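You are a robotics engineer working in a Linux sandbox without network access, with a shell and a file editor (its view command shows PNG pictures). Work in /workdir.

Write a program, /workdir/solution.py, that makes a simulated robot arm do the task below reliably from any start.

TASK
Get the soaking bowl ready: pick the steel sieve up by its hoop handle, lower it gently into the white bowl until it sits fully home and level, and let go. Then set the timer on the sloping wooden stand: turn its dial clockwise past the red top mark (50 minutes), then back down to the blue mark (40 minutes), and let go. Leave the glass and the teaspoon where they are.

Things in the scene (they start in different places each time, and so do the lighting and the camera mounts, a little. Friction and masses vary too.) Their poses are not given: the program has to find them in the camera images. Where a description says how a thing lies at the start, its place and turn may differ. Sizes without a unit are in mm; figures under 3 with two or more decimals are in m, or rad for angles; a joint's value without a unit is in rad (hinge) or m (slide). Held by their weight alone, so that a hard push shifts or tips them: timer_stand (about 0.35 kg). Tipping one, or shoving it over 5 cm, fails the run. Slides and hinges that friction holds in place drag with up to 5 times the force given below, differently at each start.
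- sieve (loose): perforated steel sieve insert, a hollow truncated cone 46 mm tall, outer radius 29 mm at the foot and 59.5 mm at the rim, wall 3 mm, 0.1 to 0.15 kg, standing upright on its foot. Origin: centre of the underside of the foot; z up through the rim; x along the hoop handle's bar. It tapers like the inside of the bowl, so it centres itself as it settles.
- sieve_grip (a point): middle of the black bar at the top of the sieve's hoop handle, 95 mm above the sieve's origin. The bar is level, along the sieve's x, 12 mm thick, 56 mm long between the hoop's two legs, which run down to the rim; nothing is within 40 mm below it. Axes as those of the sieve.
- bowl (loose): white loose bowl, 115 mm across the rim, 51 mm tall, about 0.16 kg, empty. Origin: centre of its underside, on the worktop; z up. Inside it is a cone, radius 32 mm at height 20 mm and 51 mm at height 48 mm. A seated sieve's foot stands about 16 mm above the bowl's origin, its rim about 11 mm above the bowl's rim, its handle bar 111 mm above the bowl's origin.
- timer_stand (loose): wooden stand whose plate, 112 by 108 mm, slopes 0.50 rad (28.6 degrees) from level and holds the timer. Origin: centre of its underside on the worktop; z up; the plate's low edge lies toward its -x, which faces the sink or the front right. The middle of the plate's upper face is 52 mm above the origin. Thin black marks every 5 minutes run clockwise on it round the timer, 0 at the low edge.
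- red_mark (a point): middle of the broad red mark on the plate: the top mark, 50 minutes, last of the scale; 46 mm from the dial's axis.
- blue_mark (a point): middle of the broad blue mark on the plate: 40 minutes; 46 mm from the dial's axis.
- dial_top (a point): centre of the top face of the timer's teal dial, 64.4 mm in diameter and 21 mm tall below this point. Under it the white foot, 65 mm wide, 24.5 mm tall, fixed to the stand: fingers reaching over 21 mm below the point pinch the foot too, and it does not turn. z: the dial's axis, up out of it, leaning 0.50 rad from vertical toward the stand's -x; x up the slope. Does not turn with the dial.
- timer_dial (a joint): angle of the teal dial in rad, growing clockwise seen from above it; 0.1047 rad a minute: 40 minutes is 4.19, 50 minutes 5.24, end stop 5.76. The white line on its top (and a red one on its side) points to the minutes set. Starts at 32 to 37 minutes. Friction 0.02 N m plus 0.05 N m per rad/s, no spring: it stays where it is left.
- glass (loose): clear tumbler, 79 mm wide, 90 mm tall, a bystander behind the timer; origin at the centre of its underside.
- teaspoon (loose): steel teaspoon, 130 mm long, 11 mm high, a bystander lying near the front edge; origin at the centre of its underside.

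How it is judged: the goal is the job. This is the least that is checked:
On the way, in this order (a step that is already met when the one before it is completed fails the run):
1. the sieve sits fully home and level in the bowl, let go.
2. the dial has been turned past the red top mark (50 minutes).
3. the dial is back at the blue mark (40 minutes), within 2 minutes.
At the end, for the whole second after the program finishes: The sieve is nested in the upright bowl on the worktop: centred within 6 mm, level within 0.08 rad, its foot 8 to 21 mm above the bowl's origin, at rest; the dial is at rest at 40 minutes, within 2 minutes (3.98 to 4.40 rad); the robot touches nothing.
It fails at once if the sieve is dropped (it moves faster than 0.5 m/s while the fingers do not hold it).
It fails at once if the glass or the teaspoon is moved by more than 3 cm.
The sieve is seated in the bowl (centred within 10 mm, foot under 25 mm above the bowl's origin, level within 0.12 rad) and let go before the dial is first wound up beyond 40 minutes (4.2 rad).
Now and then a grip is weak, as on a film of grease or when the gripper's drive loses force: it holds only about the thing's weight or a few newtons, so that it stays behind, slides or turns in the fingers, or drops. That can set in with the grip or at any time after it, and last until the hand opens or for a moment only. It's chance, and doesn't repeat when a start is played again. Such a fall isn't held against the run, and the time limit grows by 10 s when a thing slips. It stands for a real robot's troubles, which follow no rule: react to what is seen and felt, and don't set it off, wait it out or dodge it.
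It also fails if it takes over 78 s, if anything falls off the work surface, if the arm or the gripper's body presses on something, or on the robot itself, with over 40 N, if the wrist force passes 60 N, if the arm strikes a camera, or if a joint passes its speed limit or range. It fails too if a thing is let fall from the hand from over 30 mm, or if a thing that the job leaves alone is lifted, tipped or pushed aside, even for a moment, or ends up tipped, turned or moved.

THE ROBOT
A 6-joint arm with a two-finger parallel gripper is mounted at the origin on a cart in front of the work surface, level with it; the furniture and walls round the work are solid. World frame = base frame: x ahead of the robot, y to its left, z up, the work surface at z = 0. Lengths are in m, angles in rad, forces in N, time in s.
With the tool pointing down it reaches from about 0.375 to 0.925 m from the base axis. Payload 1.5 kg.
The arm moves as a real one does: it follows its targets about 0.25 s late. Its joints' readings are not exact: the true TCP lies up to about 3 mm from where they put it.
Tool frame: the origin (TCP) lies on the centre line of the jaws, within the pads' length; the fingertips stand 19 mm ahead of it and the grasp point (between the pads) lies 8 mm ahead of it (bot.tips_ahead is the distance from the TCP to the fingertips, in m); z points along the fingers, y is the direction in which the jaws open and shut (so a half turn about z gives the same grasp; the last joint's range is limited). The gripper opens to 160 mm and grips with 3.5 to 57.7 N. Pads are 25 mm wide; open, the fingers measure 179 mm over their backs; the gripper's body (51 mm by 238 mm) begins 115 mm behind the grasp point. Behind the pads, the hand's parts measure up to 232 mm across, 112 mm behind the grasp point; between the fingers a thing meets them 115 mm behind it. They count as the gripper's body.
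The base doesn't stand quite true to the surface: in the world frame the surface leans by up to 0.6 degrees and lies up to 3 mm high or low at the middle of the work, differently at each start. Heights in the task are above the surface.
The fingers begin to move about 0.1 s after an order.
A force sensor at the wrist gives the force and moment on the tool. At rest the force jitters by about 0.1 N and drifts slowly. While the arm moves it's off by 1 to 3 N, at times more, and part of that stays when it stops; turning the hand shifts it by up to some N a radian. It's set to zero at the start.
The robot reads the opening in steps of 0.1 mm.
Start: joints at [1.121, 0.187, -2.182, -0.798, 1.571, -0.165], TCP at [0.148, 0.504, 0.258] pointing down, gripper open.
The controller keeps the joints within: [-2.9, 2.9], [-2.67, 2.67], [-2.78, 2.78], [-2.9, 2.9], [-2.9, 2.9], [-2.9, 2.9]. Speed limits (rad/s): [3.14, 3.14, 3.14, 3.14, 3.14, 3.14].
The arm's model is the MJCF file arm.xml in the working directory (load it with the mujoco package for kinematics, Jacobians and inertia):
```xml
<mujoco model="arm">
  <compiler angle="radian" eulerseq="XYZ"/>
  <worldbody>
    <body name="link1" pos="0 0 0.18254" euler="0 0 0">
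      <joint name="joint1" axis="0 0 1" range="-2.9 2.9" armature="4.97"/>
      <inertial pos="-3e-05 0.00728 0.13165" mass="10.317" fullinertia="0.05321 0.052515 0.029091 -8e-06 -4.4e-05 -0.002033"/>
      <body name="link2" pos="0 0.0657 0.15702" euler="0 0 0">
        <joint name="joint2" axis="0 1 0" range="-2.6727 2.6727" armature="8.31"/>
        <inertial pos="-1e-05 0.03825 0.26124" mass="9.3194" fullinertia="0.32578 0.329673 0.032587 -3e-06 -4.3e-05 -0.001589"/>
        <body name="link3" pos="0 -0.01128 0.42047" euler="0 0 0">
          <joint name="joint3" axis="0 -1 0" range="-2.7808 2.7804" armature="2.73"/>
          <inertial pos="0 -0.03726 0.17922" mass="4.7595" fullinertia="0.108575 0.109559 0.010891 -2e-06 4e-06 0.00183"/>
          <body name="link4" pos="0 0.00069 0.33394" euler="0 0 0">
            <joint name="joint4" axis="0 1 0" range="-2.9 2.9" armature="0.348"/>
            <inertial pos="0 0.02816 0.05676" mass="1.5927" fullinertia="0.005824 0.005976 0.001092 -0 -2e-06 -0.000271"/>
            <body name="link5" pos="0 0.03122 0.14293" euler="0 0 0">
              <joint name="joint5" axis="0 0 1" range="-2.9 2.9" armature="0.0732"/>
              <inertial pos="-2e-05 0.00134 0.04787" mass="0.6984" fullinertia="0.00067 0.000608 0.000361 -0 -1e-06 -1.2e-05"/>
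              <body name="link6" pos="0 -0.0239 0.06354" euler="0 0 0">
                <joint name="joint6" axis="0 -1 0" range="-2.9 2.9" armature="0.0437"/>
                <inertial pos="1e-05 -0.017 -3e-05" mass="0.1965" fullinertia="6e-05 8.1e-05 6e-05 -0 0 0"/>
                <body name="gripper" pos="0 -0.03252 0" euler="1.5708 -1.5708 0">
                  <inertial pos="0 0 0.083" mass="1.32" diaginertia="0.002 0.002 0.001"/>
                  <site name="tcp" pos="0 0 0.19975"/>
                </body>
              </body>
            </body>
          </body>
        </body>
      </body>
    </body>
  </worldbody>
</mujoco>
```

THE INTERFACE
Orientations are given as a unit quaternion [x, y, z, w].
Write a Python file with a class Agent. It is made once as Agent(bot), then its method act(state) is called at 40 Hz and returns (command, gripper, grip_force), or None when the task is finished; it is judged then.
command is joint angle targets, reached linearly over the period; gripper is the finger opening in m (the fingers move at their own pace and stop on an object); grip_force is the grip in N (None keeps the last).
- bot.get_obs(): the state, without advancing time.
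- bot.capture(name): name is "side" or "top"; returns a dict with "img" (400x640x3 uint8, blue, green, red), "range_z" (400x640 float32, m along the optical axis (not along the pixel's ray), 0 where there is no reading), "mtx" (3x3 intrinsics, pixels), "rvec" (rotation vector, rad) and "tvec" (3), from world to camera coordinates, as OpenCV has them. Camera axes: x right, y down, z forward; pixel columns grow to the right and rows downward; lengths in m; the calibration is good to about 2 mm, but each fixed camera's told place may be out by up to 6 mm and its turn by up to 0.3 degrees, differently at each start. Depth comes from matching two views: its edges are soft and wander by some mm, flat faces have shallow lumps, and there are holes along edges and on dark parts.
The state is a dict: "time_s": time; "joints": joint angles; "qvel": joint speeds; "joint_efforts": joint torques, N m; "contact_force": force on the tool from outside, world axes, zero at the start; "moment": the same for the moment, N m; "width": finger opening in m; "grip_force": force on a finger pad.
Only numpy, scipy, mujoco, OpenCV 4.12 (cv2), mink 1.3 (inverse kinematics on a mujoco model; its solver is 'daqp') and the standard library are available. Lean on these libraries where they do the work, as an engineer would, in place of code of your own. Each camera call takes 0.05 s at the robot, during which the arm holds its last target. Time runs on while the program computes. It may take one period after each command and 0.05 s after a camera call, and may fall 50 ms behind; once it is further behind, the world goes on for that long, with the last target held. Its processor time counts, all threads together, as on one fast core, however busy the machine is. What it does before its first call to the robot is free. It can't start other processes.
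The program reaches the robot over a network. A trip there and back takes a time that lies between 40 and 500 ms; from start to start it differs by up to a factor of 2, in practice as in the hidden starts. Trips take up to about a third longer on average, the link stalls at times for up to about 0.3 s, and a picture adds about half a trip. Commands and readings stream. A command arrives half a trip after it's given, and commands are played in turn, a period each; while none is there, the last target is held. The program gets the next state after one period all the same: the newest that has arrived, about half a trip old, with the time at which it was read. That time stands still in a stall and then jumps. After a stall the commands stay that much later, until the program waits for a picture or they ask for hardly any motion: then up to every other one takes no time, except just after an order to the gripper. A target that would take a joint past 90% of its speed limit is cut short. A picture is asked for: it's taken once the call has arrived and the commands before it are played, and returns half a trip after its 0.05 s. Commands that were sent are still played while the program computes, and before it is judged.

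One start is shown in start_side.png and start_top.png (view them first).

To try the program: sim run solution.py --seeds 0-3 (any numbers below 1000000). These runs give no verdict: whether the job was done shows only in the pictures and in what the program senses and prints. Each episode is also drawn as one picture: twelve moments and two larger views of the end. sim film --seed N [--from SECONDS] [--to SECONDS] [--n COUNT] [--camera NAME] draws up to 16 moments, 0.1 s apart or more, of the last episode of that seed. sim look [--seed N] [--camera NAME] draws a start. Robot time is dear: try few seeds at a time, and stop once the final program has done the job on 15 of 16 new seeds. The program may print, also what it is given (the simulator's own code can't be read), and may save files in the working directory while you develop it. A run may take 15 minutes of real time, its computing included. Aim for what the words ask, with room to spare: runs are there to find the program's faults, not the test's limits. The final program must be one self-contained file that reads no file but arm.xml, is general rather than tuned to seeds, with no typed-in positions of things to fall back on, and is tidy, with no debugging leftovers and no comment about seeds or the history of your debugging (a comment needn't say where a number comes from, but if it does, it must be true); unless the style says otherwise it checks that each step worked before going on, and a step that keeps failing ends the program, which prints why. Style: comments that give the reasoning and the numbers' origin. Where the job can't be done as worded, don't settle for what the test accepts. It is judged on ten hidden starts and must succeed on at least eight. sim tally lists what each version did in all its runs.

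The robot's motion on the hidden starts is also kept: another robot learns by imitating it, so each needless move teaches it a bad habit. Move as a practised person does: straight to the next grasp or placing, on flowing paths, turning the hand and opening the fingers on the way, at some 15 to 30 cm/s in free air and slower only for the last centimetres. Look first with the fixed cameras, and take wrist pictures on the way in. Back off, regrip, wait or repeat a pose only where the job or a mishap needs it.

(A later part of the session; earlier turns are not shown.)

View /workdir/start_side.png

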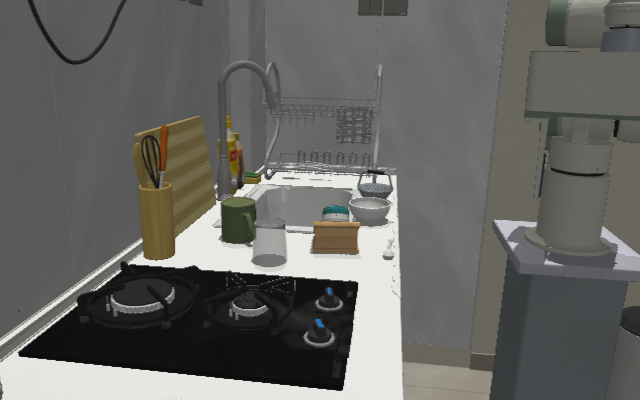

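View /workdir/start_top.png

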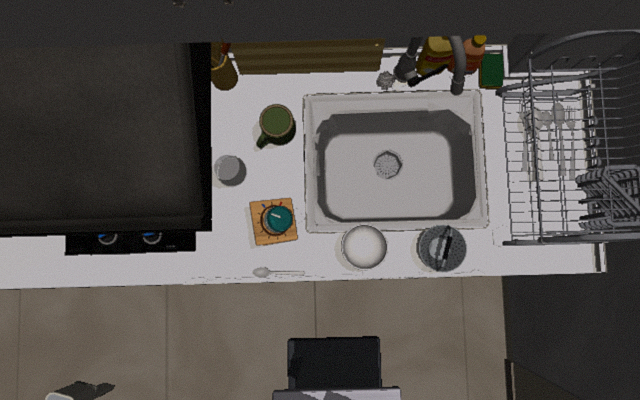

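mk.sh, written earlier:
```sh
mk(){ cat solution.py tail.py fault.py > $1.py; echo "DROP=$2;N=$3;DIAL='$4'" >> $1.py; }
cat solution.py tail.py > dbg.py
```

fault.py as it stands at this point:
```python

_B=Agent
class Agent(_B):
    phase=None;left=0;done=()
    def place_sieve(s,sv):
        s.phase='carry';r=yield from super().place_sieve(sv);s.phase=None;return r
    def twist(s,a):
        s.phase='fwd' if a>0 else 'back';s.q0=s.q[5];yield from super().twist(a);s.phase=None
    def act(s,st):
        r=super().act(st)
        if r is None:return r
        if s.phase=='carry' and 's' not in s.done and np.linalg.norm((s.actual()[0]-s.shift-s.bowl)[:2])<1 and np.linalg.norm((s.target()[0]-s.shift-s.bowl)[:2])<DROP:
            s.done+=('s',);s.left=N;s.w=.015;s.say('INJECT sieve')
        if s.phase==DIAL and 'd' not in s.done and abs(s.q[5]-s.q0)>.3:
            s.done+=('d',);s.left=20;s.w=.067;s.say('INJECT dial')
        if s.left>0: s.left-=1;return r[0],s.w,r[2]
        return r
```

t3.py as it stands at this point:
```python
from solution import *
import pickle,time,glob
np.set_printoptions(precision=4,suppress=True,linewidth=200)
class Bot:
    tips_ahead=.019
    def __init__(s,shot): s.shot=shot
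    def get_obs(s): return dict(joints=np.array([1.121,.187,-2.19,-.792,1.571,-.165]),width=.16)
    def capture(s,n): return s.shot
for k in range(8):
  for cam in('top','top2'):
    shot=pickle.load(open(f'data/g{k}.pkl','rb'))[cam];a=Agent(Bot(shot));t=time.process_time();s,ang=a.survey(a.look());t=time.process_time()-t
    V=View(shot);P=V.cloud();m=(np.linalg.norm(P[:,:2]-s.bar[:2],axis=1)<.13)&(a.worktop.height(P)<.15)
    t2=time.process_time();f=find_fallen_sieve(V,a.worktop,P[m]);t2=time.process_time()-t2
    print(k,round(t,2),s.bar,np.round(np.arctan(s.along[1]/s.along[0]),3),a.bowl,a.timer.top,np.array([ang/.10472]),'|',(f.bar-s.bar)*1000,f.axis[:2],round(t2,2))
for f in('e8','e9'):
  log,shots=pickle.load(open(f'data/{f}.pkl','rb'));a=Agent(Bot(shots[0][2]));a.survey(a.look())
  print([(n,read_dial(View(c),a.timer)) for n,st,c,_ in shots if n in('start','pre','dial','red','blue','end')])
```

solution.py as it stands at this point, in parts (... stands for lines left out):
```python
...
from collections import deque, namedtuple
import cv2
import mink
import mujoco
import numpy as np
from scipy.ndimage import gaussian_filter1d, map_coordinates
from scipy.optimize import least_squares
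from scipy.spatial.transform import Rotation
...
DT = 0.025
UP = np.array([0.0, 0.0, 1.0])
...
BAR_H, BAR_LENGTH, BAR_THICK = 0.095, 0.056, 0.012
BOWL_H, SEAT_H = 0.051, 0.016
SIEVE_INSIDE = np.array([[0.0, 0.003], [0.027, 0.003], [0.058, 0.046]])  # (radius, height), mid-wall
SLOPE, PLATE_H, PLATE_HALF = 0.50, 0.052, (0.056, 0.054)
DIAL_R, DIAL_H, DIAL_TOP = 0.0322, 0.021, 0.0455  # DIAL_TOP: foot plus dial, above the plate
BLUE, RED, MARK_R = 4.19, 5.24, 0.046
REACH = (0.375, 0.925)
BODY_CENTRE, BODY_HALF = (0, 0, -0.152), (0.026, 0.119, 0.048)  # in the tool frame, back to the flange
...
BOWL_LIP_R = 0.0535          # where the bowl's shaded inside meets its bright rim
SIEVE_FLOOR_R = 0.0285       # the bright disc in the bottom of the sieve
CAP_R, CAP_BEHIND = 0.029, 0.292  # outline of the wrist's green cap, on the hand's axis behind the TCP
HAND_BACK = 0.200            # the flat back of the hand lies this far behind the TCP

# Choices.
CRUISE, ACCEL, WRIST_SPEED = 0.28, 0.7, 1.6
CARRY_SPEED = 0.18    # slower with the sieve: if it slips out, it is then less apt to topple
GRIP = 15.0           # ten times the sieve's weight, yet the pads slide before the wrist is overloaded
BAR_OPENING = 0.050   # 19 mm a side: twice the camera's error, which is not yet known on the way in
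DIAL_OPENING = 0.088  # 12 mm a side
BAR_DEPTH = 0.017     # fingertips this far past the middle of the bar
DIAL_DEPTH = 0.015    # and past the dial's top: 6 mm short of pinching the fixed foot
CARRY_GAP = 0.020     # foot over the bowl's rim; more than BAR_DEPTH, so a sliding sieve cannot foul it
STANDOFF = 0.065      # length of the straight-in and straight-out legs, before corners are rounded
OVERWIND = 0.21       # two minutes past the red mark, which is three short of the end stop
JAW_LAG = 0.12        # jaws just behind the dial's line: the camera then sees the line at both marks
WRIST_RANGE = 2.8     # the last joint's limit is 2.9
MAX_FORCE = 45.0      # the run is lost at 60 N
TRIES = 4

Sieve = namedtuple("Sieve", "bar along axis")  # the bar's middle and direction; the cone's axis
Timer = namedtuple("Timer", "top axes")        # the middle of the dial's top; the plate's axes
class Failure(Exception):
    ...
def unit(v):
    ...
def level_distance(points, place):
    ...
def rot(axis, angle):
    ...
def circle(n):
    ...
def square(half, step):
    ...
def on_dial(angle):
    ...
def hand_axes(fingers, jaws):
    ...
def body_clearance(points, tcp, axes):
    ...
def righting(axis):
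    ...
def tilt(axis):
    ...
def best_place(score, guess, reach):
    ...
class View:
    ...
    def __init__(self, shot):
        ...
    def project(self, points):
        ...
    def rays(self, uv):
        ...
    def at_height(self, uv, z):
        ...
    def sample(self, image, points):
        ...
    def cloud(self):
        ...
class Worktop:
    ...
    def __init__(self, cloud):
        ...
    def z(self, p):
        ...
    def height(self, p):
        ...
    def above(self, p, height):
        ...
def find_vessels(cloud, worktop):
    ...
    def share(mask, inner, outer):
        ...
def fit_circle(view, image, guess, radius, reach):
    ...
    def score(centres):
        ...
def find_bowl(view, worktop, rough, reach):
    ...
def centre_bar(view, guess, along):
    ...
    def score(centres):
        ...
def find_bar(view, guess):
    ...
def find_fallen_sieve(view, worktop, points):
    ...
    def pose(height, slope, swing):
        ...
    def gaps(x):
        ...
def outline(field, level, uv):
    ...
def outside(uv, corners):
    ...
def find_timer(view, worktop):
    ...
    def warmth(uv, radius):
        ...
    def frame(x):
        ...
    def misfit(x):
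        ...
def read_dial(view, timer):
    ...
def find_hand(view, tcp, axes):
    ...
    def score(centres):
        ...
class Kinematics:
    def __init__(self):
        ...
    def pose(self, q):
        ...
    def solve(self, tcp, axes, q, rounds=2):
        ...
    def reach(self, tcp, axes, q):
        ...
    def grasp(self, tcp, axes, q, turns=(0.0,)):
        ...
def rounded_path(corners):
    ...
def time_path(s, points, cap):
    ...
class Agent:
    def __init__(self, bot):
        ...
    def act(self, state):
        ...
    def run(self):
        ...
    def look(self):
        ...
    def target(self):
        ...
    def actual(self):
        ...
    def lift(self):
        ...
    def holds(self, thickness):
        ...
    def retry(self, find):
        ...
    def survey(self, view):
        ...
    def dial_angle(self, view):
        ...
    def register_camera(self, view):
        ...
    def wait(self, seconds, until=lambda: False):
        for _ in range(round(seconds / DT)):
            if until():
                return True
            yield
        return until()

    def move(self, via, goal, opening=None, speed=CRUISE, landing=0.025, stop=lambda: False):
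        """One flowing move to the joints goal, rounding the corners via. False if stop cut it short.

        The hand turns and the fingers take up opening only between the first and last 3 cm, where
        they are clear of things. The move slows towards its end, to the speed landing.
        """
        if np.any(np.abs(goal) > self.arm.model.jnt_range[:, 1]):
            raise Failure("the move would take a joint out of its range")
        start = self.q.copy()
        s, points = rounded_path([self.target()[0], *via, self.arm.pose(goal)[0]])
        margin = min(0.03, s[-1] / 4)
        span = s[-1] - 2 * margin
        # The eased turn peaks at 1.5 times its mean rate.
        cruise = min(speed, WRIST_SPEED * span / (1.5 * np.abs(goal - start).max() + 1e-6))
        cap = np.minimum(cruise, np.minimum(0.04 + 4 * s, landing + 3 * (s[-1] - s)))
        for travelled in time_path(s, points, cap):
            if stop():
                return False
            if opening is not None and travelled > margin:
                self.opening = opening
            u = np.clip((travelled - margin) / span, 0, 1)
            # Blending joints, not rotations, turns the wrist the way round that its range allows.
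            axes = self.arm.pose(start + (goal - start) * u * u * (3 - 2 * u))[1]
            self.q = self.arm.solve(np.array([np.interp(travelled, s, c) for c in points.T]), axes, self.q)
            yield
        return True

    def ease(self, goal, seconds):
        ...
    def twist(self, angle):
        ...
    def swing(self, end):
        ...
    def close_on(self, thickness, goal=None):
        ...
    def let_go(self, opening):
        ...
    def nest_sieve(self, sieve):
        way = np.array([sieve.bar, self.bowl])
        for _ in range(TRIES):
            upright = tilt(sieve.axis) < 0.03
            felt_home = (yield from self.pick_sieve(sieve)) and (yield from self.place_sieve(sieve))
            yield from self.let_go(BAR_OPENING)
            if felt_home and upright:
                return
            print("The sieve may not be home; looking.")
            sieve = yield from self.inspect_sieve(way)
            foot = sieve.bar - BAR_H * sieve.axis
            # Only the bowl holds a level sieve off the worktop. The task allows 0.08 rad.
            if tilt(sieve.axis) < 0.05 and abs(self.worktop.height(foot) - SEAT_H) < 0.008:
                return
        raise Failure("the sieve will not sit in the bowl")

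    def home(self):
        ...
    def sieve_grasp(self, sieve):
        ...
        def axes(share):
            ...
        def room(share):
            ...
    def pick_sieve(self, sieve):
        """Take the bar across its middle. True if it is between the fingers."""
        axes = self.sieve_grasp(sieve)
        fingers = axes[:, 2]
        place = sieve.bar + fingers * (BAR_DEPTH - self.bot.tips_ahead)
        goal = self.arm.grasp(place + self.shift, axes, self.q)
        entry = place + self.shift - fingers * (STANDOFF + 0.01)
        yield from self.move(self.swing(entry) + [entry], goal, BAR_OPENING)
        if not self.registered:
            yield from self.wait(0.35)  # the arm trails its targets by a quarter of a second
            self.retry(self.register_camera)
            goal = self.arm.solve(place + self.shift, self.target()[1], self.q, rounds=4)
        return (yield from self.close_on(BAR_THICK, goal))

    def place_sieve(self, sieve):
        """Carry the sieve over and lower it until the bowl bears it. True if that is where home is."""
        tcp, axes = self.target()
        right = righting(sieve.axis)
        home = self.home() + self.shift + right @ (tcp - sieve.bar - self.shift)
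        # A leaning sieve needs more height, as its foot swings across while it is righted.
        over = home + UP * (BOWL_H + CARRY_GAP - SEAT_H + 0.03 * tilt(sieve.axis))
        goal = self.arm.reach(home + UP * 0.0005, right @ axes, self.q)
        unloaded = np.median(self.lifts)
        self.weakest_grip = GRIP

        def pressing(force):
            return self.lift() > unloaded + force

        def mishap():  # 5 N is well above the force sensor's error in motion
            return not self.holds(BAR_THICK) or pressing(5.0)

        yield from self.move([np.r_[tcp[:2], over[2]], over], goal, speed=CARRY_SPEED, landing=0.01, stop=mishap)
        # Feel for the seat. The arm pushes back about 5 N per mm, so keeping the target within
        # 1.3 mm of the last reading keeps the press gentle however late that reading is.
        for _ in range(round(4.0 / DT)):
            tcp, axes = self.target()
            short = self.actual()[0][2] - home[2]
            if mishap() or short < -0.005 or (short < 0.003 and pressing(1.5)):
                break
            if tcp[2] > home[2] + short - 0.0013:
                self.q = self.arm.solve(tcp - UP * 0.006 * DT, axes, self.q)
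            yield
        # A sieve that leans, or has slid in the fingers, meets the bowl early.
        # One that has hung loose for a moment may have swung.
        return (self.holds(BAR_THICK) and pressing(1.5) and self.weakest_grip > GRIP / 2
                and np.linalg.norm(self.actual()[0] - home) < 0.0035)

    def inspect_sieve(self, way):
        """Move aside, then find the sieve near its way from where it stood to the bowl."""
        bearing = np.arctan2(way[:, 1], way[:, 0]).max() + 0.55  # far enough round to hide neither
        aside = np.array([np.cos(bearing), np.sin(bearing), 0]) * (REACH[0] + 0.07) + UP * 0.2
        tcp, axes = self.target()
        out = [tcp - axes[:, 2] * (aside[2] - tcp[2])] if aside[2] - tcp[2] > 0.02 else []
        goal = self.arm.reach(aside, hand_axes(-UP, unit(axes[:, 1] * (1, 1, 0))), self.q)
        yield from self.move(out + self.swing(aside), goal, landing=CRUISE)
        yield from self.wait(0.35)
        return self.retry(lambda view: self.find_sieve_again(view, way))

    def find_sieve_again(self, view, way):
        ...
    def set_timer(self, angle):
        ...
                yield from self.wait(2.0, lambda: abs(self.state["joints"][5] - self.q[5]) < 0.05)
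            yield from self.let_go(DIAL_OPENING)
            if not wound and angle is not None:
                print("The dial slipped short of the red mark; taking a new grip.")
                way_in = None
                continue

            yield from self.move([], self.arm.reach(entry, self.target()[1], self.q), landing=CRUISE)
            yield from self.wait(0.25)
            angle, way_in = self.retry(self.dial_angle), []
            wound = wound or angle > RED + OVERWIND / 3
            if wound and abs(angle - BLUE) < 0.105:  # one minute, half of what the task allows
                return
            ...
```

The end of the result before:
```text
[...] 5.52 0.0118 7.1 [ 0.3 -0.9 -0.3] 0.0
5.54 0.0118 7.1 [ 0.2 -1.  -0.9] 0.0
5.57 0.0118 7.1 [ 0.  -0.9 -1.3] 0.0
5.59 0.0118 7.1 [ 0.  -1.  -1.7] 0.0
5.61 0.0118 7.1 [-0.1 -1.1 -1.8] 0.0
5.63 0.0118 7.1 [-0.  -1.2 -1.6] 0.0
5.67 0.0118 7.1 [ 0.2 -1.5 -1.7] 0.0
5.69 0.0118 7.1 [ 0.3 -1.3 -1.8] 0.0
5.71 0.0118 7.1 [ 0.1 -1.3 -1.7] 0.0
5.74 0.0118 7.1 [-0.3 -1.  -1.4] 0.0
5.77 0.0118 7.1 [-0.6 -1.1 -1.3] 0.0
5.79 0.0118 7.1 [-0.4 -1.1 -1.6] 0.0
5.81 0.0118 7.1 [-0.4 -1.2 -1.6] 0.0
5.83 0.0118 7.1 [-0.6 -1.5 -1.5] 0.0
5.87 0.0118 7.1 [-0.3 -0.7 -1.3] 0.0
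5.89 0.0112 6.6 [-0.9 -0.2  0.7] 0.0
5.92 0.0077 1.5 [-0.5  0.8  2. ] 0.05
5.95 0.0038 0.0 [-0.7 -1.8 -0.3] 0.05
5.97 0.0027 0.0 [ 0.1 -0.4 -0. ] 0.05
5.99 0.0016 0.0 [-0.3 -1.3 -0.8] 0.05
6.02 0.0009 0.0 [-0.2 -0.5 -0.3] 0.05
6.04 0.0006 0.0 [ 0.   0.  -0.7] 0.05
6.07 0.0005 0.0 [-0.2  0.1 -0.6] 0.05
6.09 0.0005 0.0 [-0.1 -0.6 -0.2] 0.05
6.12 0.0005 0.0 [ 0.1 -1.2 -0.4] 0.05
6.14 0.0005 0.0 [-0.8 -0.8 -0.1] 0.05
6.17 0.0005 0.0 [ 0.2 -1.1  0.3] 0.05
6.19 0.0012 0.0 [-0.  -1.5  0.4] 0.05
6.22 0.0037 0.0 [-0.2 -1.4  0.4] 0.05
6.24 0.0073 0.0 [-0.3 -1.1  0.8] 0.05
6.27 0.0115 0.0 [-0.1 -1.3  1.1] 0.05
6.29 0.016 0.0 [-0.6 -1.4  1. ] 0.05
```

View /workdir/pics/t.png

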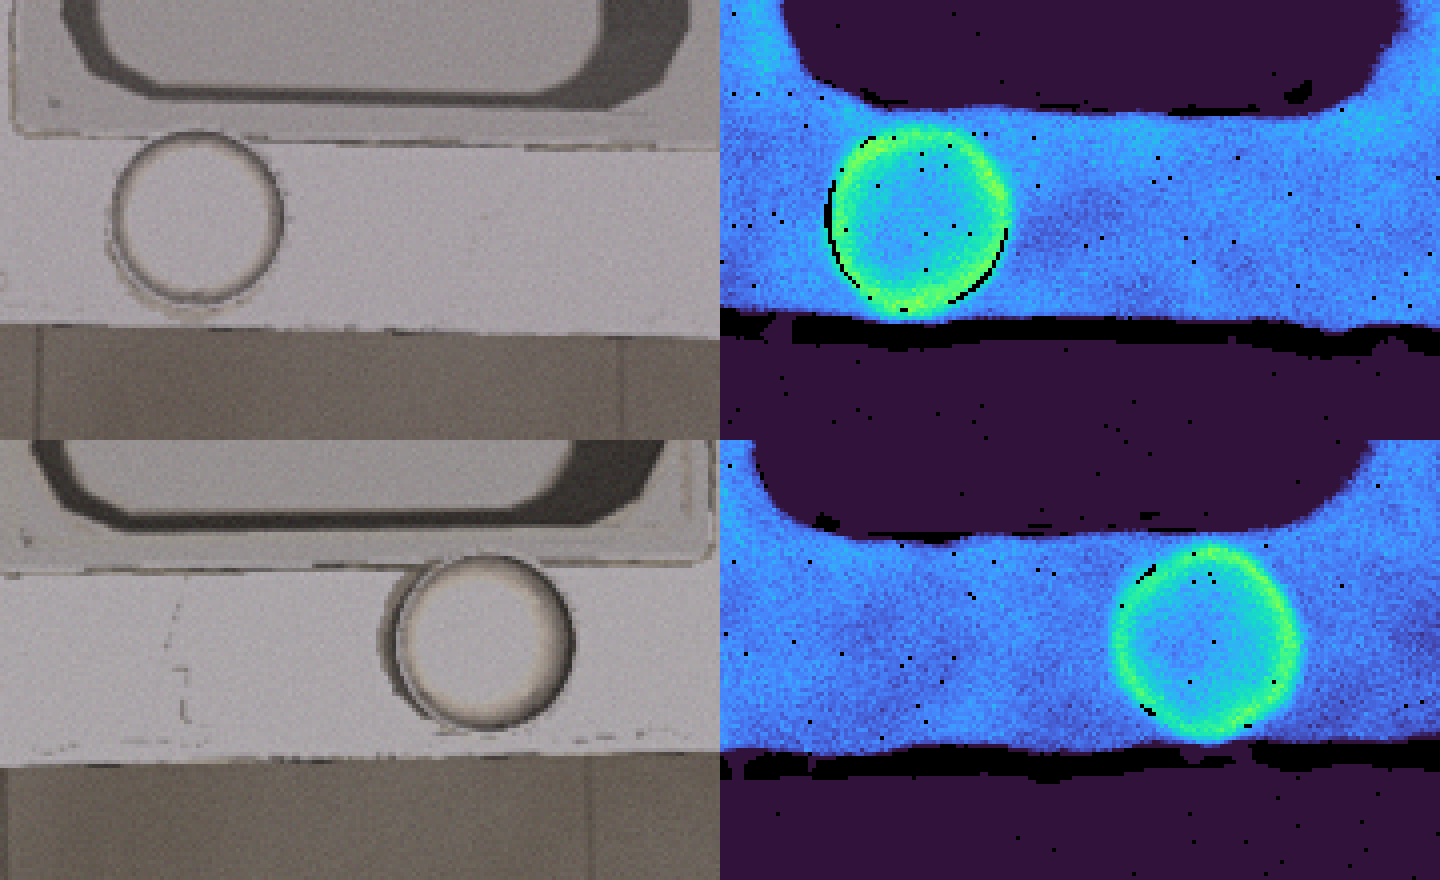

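```bash
cd /workdir; sim film --seed 6 --from 7.8 --to 10.2 --n 16; sim film --seed 7 --from 14 --to 16.4 --n 16
```

View /workdir/pics/film_21_7.png

```text
picture: /workdir/pics/part_0_6.png
picture: /workdir/pics/part_1_7.png
```

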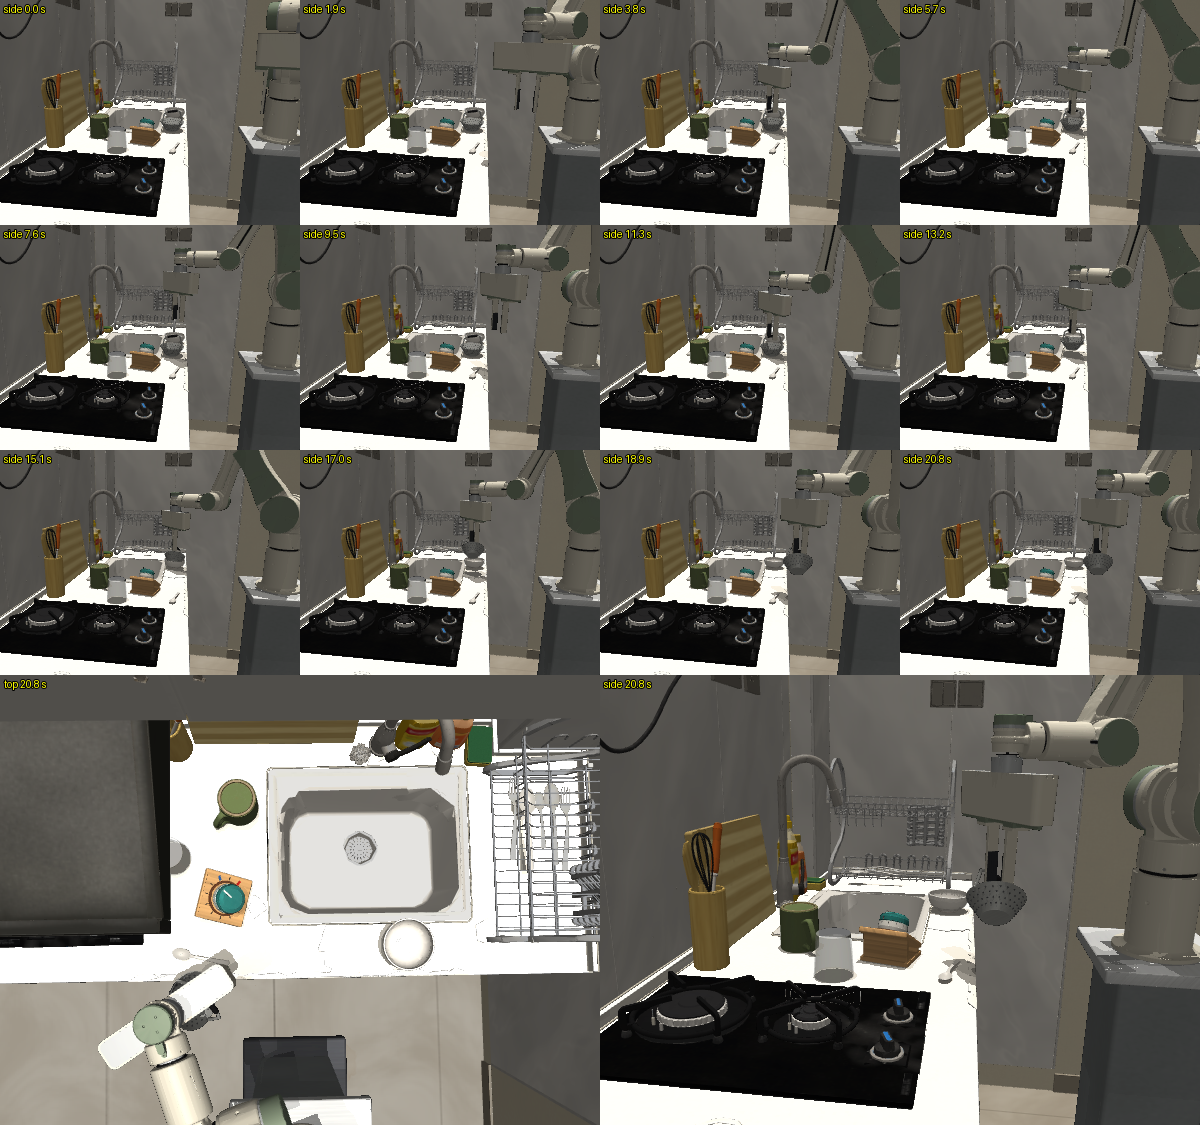

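```bash
cd /workdir; python - <<'E'
import pickle,cv2,numpy as np
from solution import *
A=Kinematics()
log,_=pickle.load(open('/workdir/data/r22065_1663.pkl','rb'))
for st,q,w in log[::2]:
    if 14<st['time_s']<16.4: print(round(st['time_s'],2),round(st['width'],4),round(st['grip_force'],1),st['contact_force'].round(1),w,A.pose(st['joints'])[0].round(3))
im=cv2.imread('pics/film_21_7.png');a=cv2.resize(im[810:940,940:1070],None,fx=5,fy=5,interpolation=cv2.INTER_CUBIC)
im=cv2.imread('pics/film_20_6.png');b=cv2.resize(im[800:930,930:1060],None,fx=5,fy=5,interpolation=cv2.INTER_CUBIC)
cv2.imwrite('pics/t.png',np.hstack([a,b]))
E
```

View /workdir/pics/t.png

View /workdir/pics/part_1_7.png

```text
14.03 0.0115 15.0 [-0.6 -1.2 -2.1] 0.0 [ 0.497 -0.144  0.166]
14.07 0.0115 15.0 [-0.5 -1.2 -1.6] 0.0 [ 0.496 -0.152  0.166]
14.12 0.0115 15.0 [-0.5 -0.6 -1.5] 0.0 [ 0.496 -0.16   0.166]
14.18 0.0115 15.0 [-0.2 -0.9 -1. ] 0.0 [ 0.496 -0.17   0.166]
14.22 0.0115 15.0 [-1.2 -0.6 -0.9] 0.0 [ 0.496 -0.179  0.166]
14.28 0.0115 15.0 [-0.7 -0.9 -1. ] 0.0 [ 0.496 -0.188  0.165]
14.31 0.0115 15.0 [-0.3 -0.9 -1.7] 0.0 [ 0.496 -0.194  0.165]
14.38 0.0137 0.0 [ 0.8 -1.5  0.2] 0.0 [ 0.497 -0.206  0.162]
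14.43 0.0146 0.0 [-0.4 -2.5 -0.1] 0.0 [ 0.496 -0.214  0.16 ]
14.47 0.0148 0.0 [-0.7 -2.4 -0.4] 0.0 [ 0.496 -0.221  0.156]
14.51 0.0149 0.0 [-0.1 -1.7 -0.2] 0.0 [ 0.496 -0.224  0.154]
14.57 0.015 0.0 [ 0.2 -1.5 -0.5] 0.0 [ 0.495 -0.23   0.148]
14.62 0.0106 0.0 [-0.1 -1.4 -1.1] 0.0 [ 0.495 -0.233  0.143]
14.68 0.0041 0.0 [-0.3 -1.3 -0.4] 0.05 [ 0.495 -0.235  0.139]
14.72 0.0014 0.0 [-0.2 -1.4 -0.4] 0.05 [ 0.495 -0.237  0.135]
14.78 0.0005 0.0 [-0.2 -1.1 -0.3] 0.05 [ 0.495 -0.238  0.132]
14.83 0.0005 0.0 [ 0.2 -0.9 -0.4] 0.05 [ 0.495 -0.239  0.129]
14.88 0.0005 0.0 [ 0.1 -1.1  0. ] 0.05 [ 0.496 -0.239  0.127]
14.93 0.0005 0.0 [ 0.  -0.9  0.5] 0.05 [ 0.496 -0.24   0.124]
14.97 0.0005 0.0 [ 0.  -1.7 -0. ] 0.05 [ 0.496 -0.241  0.122]
15.03 0.0005 0.0 [-0.2 -1.1 -0.2] 0.05 [ 0.496 -0.241  0.12 ]
15.07 0.0005 0.0 [ 0.2 -1.1 -0.2] 0.05 [ 0.496 -0.241  0.119]
15.12 0.0005 0.0 [ 0.3 -1.1 -0.2] 0.05 [ 0.495 -0.241  0.117]
15.17 0.0037 0.3 [-0.2 -0.7 -0.1] 0.05 [ 0.495 -0.241  0.116]
15.2 0.0087 0.2 [ 0.6 -0.6 -0.6] 0.05 [ 0.495 -0.241  0.115]
15.22 0.0115 0.2 [ 0.2 -0.9 -0.6] 0.05 [ 0.495 -0.241  0.115]
15.32 0.0307 0.3 [ 0.1 -0.6  0.3] 0.05 [ 0.495 -0.241  0.114]
15.38 0.0421 6.1 [ 0.2 -0.7  0.3] 0.05 [ 0.495 -0.241  0.114]
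15.43 0.0429 15.3 [-0.3 -0.5  0.9] 0.05 [ 0.495 -0.241  0.114]
15.47 0.0429 15.3 [-0.3 -0.3  1.2] 0.05 [ 0.495 -0.241  0.114]
15.53 0.0429 15.3 [-0.5 -0.2  1.8] 0.05 [ 0.496 -0.241  0.114]
15.57 0.0429 15.3 [-0.7 -0.3  2.5] 0.05 [ 0.496 -0.241  0.114]
15.61 0.0429 15.3 [-0.6 -0.2  2.7] 0.05 [ 0.496 -0.241  0.114]
15.68 0.0429 15.3 [-0.6 -0.1  3.4] 0.05 [ 0.496 -0.241  0.114]
15.73 0.0429 15.3 [-0.6 -0.2  3.9] 0.05 [ 0.496 -0.241  0.114]
15.76 0.0429 15.3 [-0.7 -0.1  4.1] 0.05 [ 0.496 -0.241  0.114]
15.82 0.0429 15.3 [-0.7  0.1  4.2] 0.05 [ 0.496 -0.242  0.114]
15.88 0.0429 15.3 [-0.6 -0.   4.4] 0.05 [ 0.496 -0.242  0.114]
15.92 0.0429 15.3 [-0.1 -0.4  3.8] 0.05 [ 0.495 -0.241  0.114]
15.96 0.0429 15.3 [-0.2 -1.5  2.1] 0.05 [ 0.495 -0.241  0.114]
16.02 0.0429 15.3 [-0.5 -0.6 -1. ] 0.05 [ 0.494 -0.24   0.114]
16.07 0.0429 15.3 [-0.9 -0.9 -1.9] 0.05 [ 0.493 -0.24   0.116]
16.12 0.0429 15.3 [-0.6 -0.8 -2.2] 0.05 [ 0.493 -0.24   0.118]
16.18 0.0429 15.3 [-0.2 -0.7 -1.9] 0.05 [ 0.493 -0.24   0.123]
16.23 0.0429 15.3 [-0.1 -1.3 -2.9] 0.05 [ 0.494 -0.241  0.128]
16.27 0.0429 15.3 [ 0.3 -1.1 -2.4] 0.05 [ 0.494 -0.241  0.134]
16.32 0.0429 15.3 [-0.3 -2.3 -2.2] 0.05 [ 0.494 -0.241  0.14 ]
16.37 0.0429 15.3 [-0.5 -1.9 -2.5] 0.05 [ 0.495 -0.239  0.146]
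```

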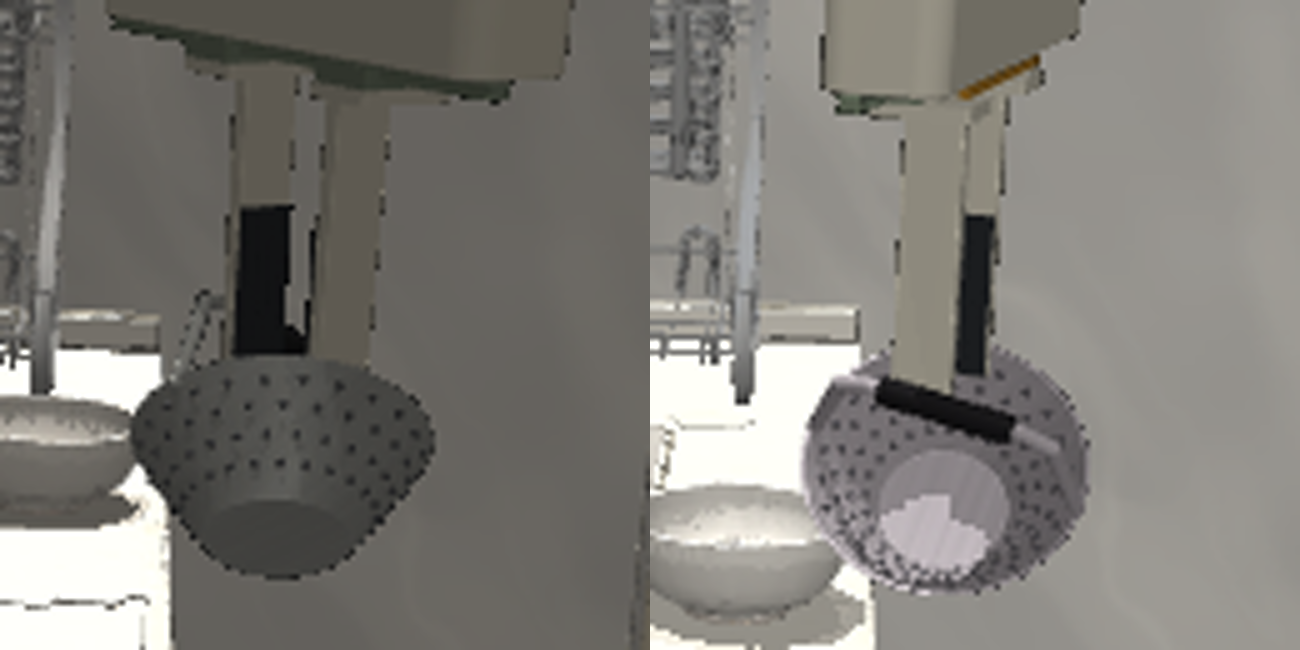

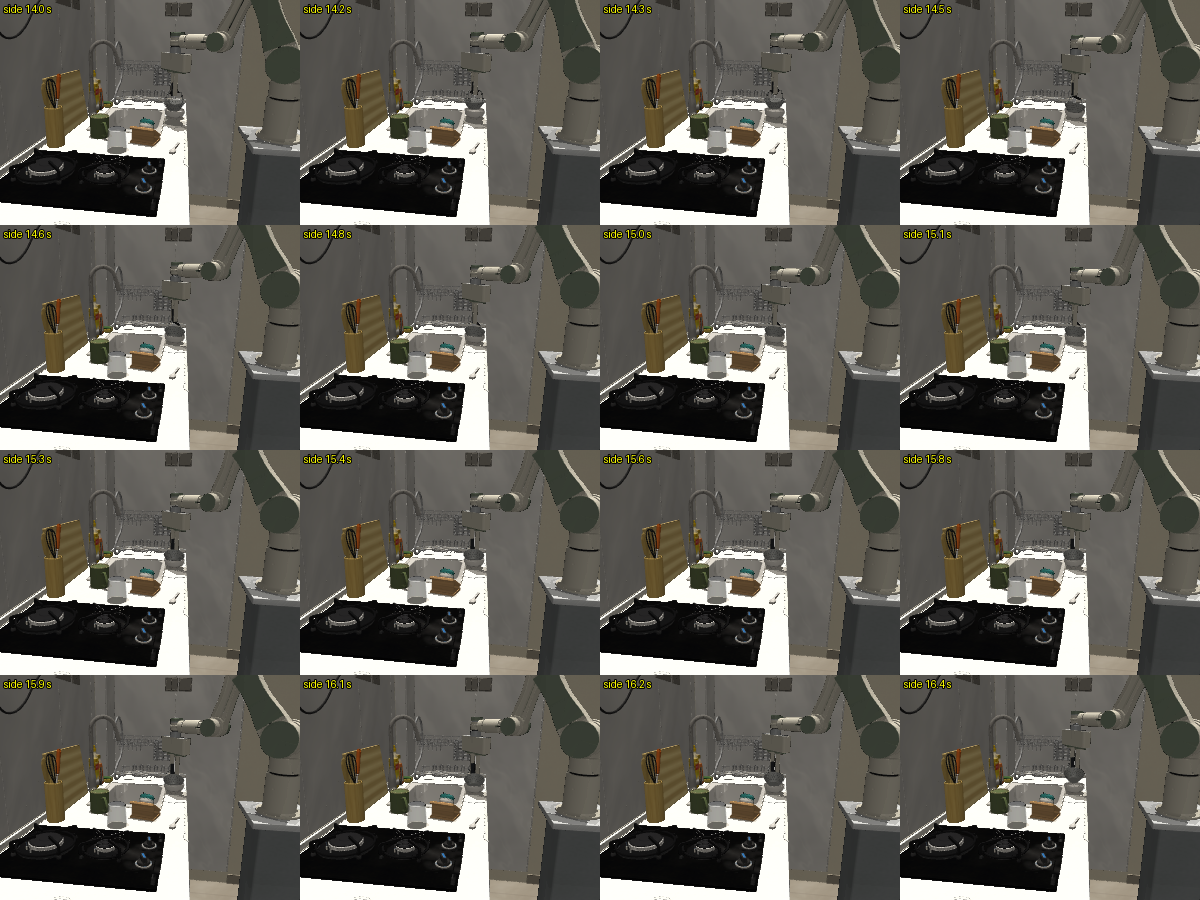

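```bash
cd /workdir; python - <<'E'
exec(open('rep.py').read())
cut("BAR_DEPTH = ","DIAL_DEPTH = ","BAR_DEPTH = 0.027     # fingertips this far past the middle of the bar, of the 40 mm that are free\n")
cut("CARRY_GAP = ","STANDOFF = ","CARRY_GAP = 0.022     # the sieve's foot passes this far over the bowl's rim\n")
rep("speed=CRUISE, landing=0.025, stop=","speed=CRUISE, landing=(0.025, 3.0), stop=")
rep('''they are clear of things. The move slows towards its end, to the speed landing.
''','''they are clear of things. landing is the speed at the end and its rise per metre still to go.
''')
rep("landing + 3 * (s[-1] - s)","landing[0] + landing[1] * (s[-1] - s)")
s=s.replace("landing=CRUISE","landing=IN_THE_AIR")
rep("GRIP = 15.0  ","IN_THE_AIR = (CRUISE, 0.0)  # a landing with nothing to slow down for\nGRIP = 15.0  ")
cut('''        place = sieve.bar + fingers''','''        entry = place + self.shift''','''        # Shallower on a fallen sieve, whose bar may lie close over the bowl or the worktop.
        place = sieve.bar + fingers * (BAR_DEPTH - 0.013 * tilt(sieve.axis) - self.bot.tips_ahead)
        goal = self.arm.grasp(place + self.shift, axes, self.q, turns=(-0.9, 0.9))  # room for the carry
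''')
cut('''        def mishap():''','''        # A sieve that leans, or has slid''','''        def lost():
            return not self.holds(BAR_THICK)

        yield from self.move([np.r_[tcp[:2], over[2]], over], goal,
                             speed=CARRY_SPEED, landing=(0.02, 1.2), stop=lost)
        # Feel for the seat. The arm pushes back about 5 N per mm, so keeping the target within
        # 1.3 mm of the last reading keeps the press gentle however late that reading is.
        for _ in range(round(4.0 / DT)):
            tcp, axes = self.target()
            short = self.actual()[0][2] - home[2]
            if lost():  # pull up at once: the shut fingers must not follow it down onto the bar
                tcp[2] = max(tcp[2], home[2] + short + 0.02)
                yield from self.ease(self.arm.solve(tcp, axes, self.q, rounds=4), 0.1)
                return False
            # Higher up the arm is still moving, and the force sensor is then out by a few N.
            if pressing(1.5 if short < 0.003 else 5.0) or short < -0.005:
                break
            if tcp[2] > home[2] + short - 0.0013:
                self.q = self.arm.solve(tcp - UP * 0.006 * DT, axes, self.q)
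            yield
''')
rep('''        return (self.holds(BAR_THICK) and pressing(1.5) and self.weakest_grip > GRIP / 2
                and np.linalg.norm(self.actual()[0] - home) < 0.0035)
''','''        return pressing(1.5) and np.linalg.norm(self.actual()[0] - home) < 0.0035 and self.weakest_grip > GRIP / 2
''')
rep('''            yield from self.let_go(BAR_OPENING)
            if felt_home''','''            # Empty fingers stay shut: opened inside a fallen sieve's hoop, they would wedge in it.
            if self.state["width"] > BAR_THICK - 0.004:
                yield from self.let_go(BAR_OPENING)
            if felt_home''')
rep("goal = self.arm.reach(aside,","goal = self.arm.grasp(aside,")
rep('''        out = [tcp - axes[:, 2] * (aside[2] - tcp[2])] if aside[2] - tcp[2] > 0.02 else []
''','''        out = [tcp - axes[:, 2] * max(aside[2] - tcp[2], 0.02)]
''')
rep("self.move(out + self.swing(aside)","self.move(out + self.swing(aside)")
save()
s=open('fault.py').read()
s=s.replace("np.linalg.norm((s.target()[0]-s.shift-s.bowl)[:2])<DROP","np.linalg.norm(s.target()[0]-s.shift-s.home()+UP*.008)<DROP").replace("s.w=.015","s.w=.014")
s=s.replace("    def twist","""    def home(s):
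        return super().home()-UP*(LOW if s.phase=='carry' and not getattr(s,'once',0) else 0)
    def inspect_sieve(s,w):
        s.once=1;return (yield from super().inspect_sieve(w))
    def twist""")+"LOW=0\n"
open('fault.py','w').write(s)
E
sed -i 's/landing=1)/landing=IN_THE_AIR)/; s/UP\*.113/UP*.103/' tail.py
. ./mk.sh; mk f2 0.028 6 back; mk f3 0.04 6 x; mk f4 0 6 x; echo LOW=0.018 >> f4.py
sim run f2.py --seeds 8;  sim run f3.py --seeds 9; sim run f4.py --seeds 10
```

```text
seed 8: ran (33.42 s, 0.51 s of it while the program computed)
  peaks (forces smoothed over 0.04 s; joint_speed as a share of its limit): {'wrist_N': 28.66, 'joint_speed': 0.49}
  printed:
    6.29 picked; shift [ 1.1     0.     -2.1651] bar [ 0.5    -0.281   0.0943] bowl [ 0.4917 -0.0128 -0.0011] w 0.010735 q6 -0.46
    8.86 INJECT sieve
    9.81 placed False off [ 9.0974 -2.7972 14.8573] F 28.9
    The sieve may not be home; looking.
    12.65 inspect Sieve(bar=array([ 0.494 , -0.015 ,  0.1069]), along=array([-0.9777,  0.2094,  0.0167]), axis=array([ 0.015 , -0.0097,  0.9998])) tilt 0.018 foot-bowl [ 0.875  -1.2852 13.0626]
    12.65 timer start 3.490
    19.89 dial 5.412 q6 -0.08 handres [-0.4     0.      1.9792]
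    20.43 INJECT dial
    23.64 dial 4.784 q6 -1.34 handres [0.4    0.4    2.0151]
    The dial is not at the blue mark; taking a new grip.
    28.93 dial 4.225 q6 -1.38 handres [0.4   0.4   1.723]
    28.93 DONE
    31.88 AUDIT tilt 0.016 foot-bowl [ 1.0208 -1.4257 14.8238] stand moved [ 0.8718  0.3006 -0.0011] turn -0.020 dial 4.235
    r22390_1807
seed 8 drawn, picture: /workdir/pics/film_22_8.png
1 run
seed 9: ran (9.67 s, 0.1 s of it while the program computed)
  peaks (forces smoothed over 0.04 s; joint_speed as a share of its limit): {'wrist_N': 46.68, 'joint_speed': 0.2}
  printed:
    5.58 picked; shift [-5.2   -4.5    0.842] bar [ 0.5084 -0.0646  0.0908] bowl [ 0.5052 -0.2344 -0.0035] w 0.010735 q6 -1.06
    7.38 INJECT sieve
    7.99 placed False off [ 2.0491  1.5833 33.6976] F 16.1
    The sieve may not be home; looking.
    Stopped at 8.2 s: the hand has run into something.
    r22429_1827
seed 9 drawn, picture: /workdir/pics/film_23_9.png
1 run
seed 10: ran (27.88 s, 0.28 s of it while the program computed)
  peaks (forces smoothed over 0.04 s; joint_speed as a share of its limit): {'wrist_N': 33.46, 'joint_speed': 0.48}
  printed:
    6.64 picked; shift [ 0.     -4.1    -1.1533] bar [ 0.4951 -0.2961  0.0974] bowl [ 0.5028 -0.0704  0.0038] w 0.010735 q6 -1.30
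    9.89 placed False off [ 5.4778 -1.9531 -1.83  ] F 24.0
    The sieve may not be home; looking.
    12.96 inspect Sieve(bar=array([ 0.5036, -0.0701,  0.1123]), along=array([-0.8249, -0.5652,  0.0105]), axis=array([0.0114, 0.0019, 0.9999])) tilt 0.012 foot-bowl [-0.2379  0.0953 13.4614]
    12.96 timer start 3.750
    19.38 dial 5.42 q6 -0.33 handres [ 1.9     1.9    -0.4094]
    23.36 dial 4.209 q6 -1.61 handres [0.7    1.1    0.7022]
    23.36 DONE
    26.27 AUDIT tilt 0.011 foot-bowl [-0.1476  0.0478 14.5102] stand moved [-0.1391  1.641   0.0184] turn -0.005 dial 4.215
    r22521_1846
seed 10 drawn, picture: /workdir/pics/film_24_10.png
1 run
```

```bash
cd /workdir; cat > t9.py <<'E'
exec(open('t3.py').read().split('for k in range(8)')[0])
A=Kinematics()
for f in sorted(glob.glob('data/r*.pkl')):
    log,shots=pickle.load(open(f,'rb'));a=Agent(Bot(shots[0][1]));s,_=a.survey(a.look())
    a.state=shots[1][0];a.register_camera(View(shots[1][1]))
    P=a.scenery+a.shift;m=(P[:,1]<-.36)&(P[:,2]>.17)&(P[:,2]<.4)&(P[:,0]<.62);Q=P[m];Q=Q[np.argsort(-Q[:,1])[:8]]
    S=P[(P[:,2]>.03)&(P[:,2]<.6)];cl=[(body_clearance(S,*A.pose(l[0]['joints'])),l[0]['time_s']) for l in log[::6]]
    print(f,'far y %.3f'%(min(s.bar[1],a.bowl[1])+a.shift[1]),'yaw %.2f'%np.arctan(s.along[1]/s.along[0]),'rack',Q.mean(0),'min clearance',np.array(min(cl)))
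E
python t9.py
```

```text
data/r21340_1274.pkl far y -0.240 yaw 0.41 rack [ 0.4997 -0.4279  0.288 ] min clearance [0.0344 2.5083]
data/r21341_1275.pkl far y -0.276 yaw -0.16 rack [ 0.5047 -0.431   0.2929] min clearance [ 0.0215 21.2417]
data/r21346_1278.pkl far y -0.278 yaw -0.60 rack [ 0.5014 -0.4321  0.2813] min clearance [0.0411 3.0167]
data/r21354_1276.pkl far y -0.254 yaw -0.81 rack [ 0.5025 -0.4307  0.2739] min clearance [ 0.0714 14.1   ]
data/r21561_1412.pkl far y -0.282 yaw -0.58 rack [ 0.5012 -0.426   0.2828] min clearance [ 0.   32.35]
data/r21613_1431.pkl far y -0.282 yaw -0.80 rack [ 0.5003 -0.4322  0.2867] min clearance [ 0.0151 10.5667]
data/r21644_1450.pkl far y -0.262 yaw -0.30 rack [ 0.5011 -0.4286  0.2894] min clearance [0.0442 4.9417]
data/r21674_1469.pkl far y -0.241 yaw 0.59 rack [ 0.4999 -0.4293  0.272 ] min clearance [0.0291 2.3667]
data/r21951_1625.pkl far y -0.282 yaw -0.80 rack [ 0.5003 -0.4322  0.2867] min clearance [ 0.0034 14.325 ]
data/r21999_1644.pkl far y -0.262 yaw -0.30 rack [ 0.5011 -0.4286  0.2896] min clearance [0.0433 5.6917]
data/r22065_1663.pkl far y -0.241 yaw 0.59 rack [ 0.4999 -0.4293  0.2721] min clearance [0.0279 2.3583]
data/r22390_1807.pkl far y -0.281 yaw -0.20 rack [ 0.5026 -0.4269  0.2901] min clearance [0.0219 6.9833]
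data/r22429_1827.pkl far y -0.239 yaw 0.75 rack [ 0.5042 -0.427   0.2874] min clearance [0.0493 2.275 ]
data/r22521_1846.pkl far y -0.300 yaw 0.61 rack [ 0.504  -0.4273  0.28  ] min clearance [ 0.0036 25.075 ]
```

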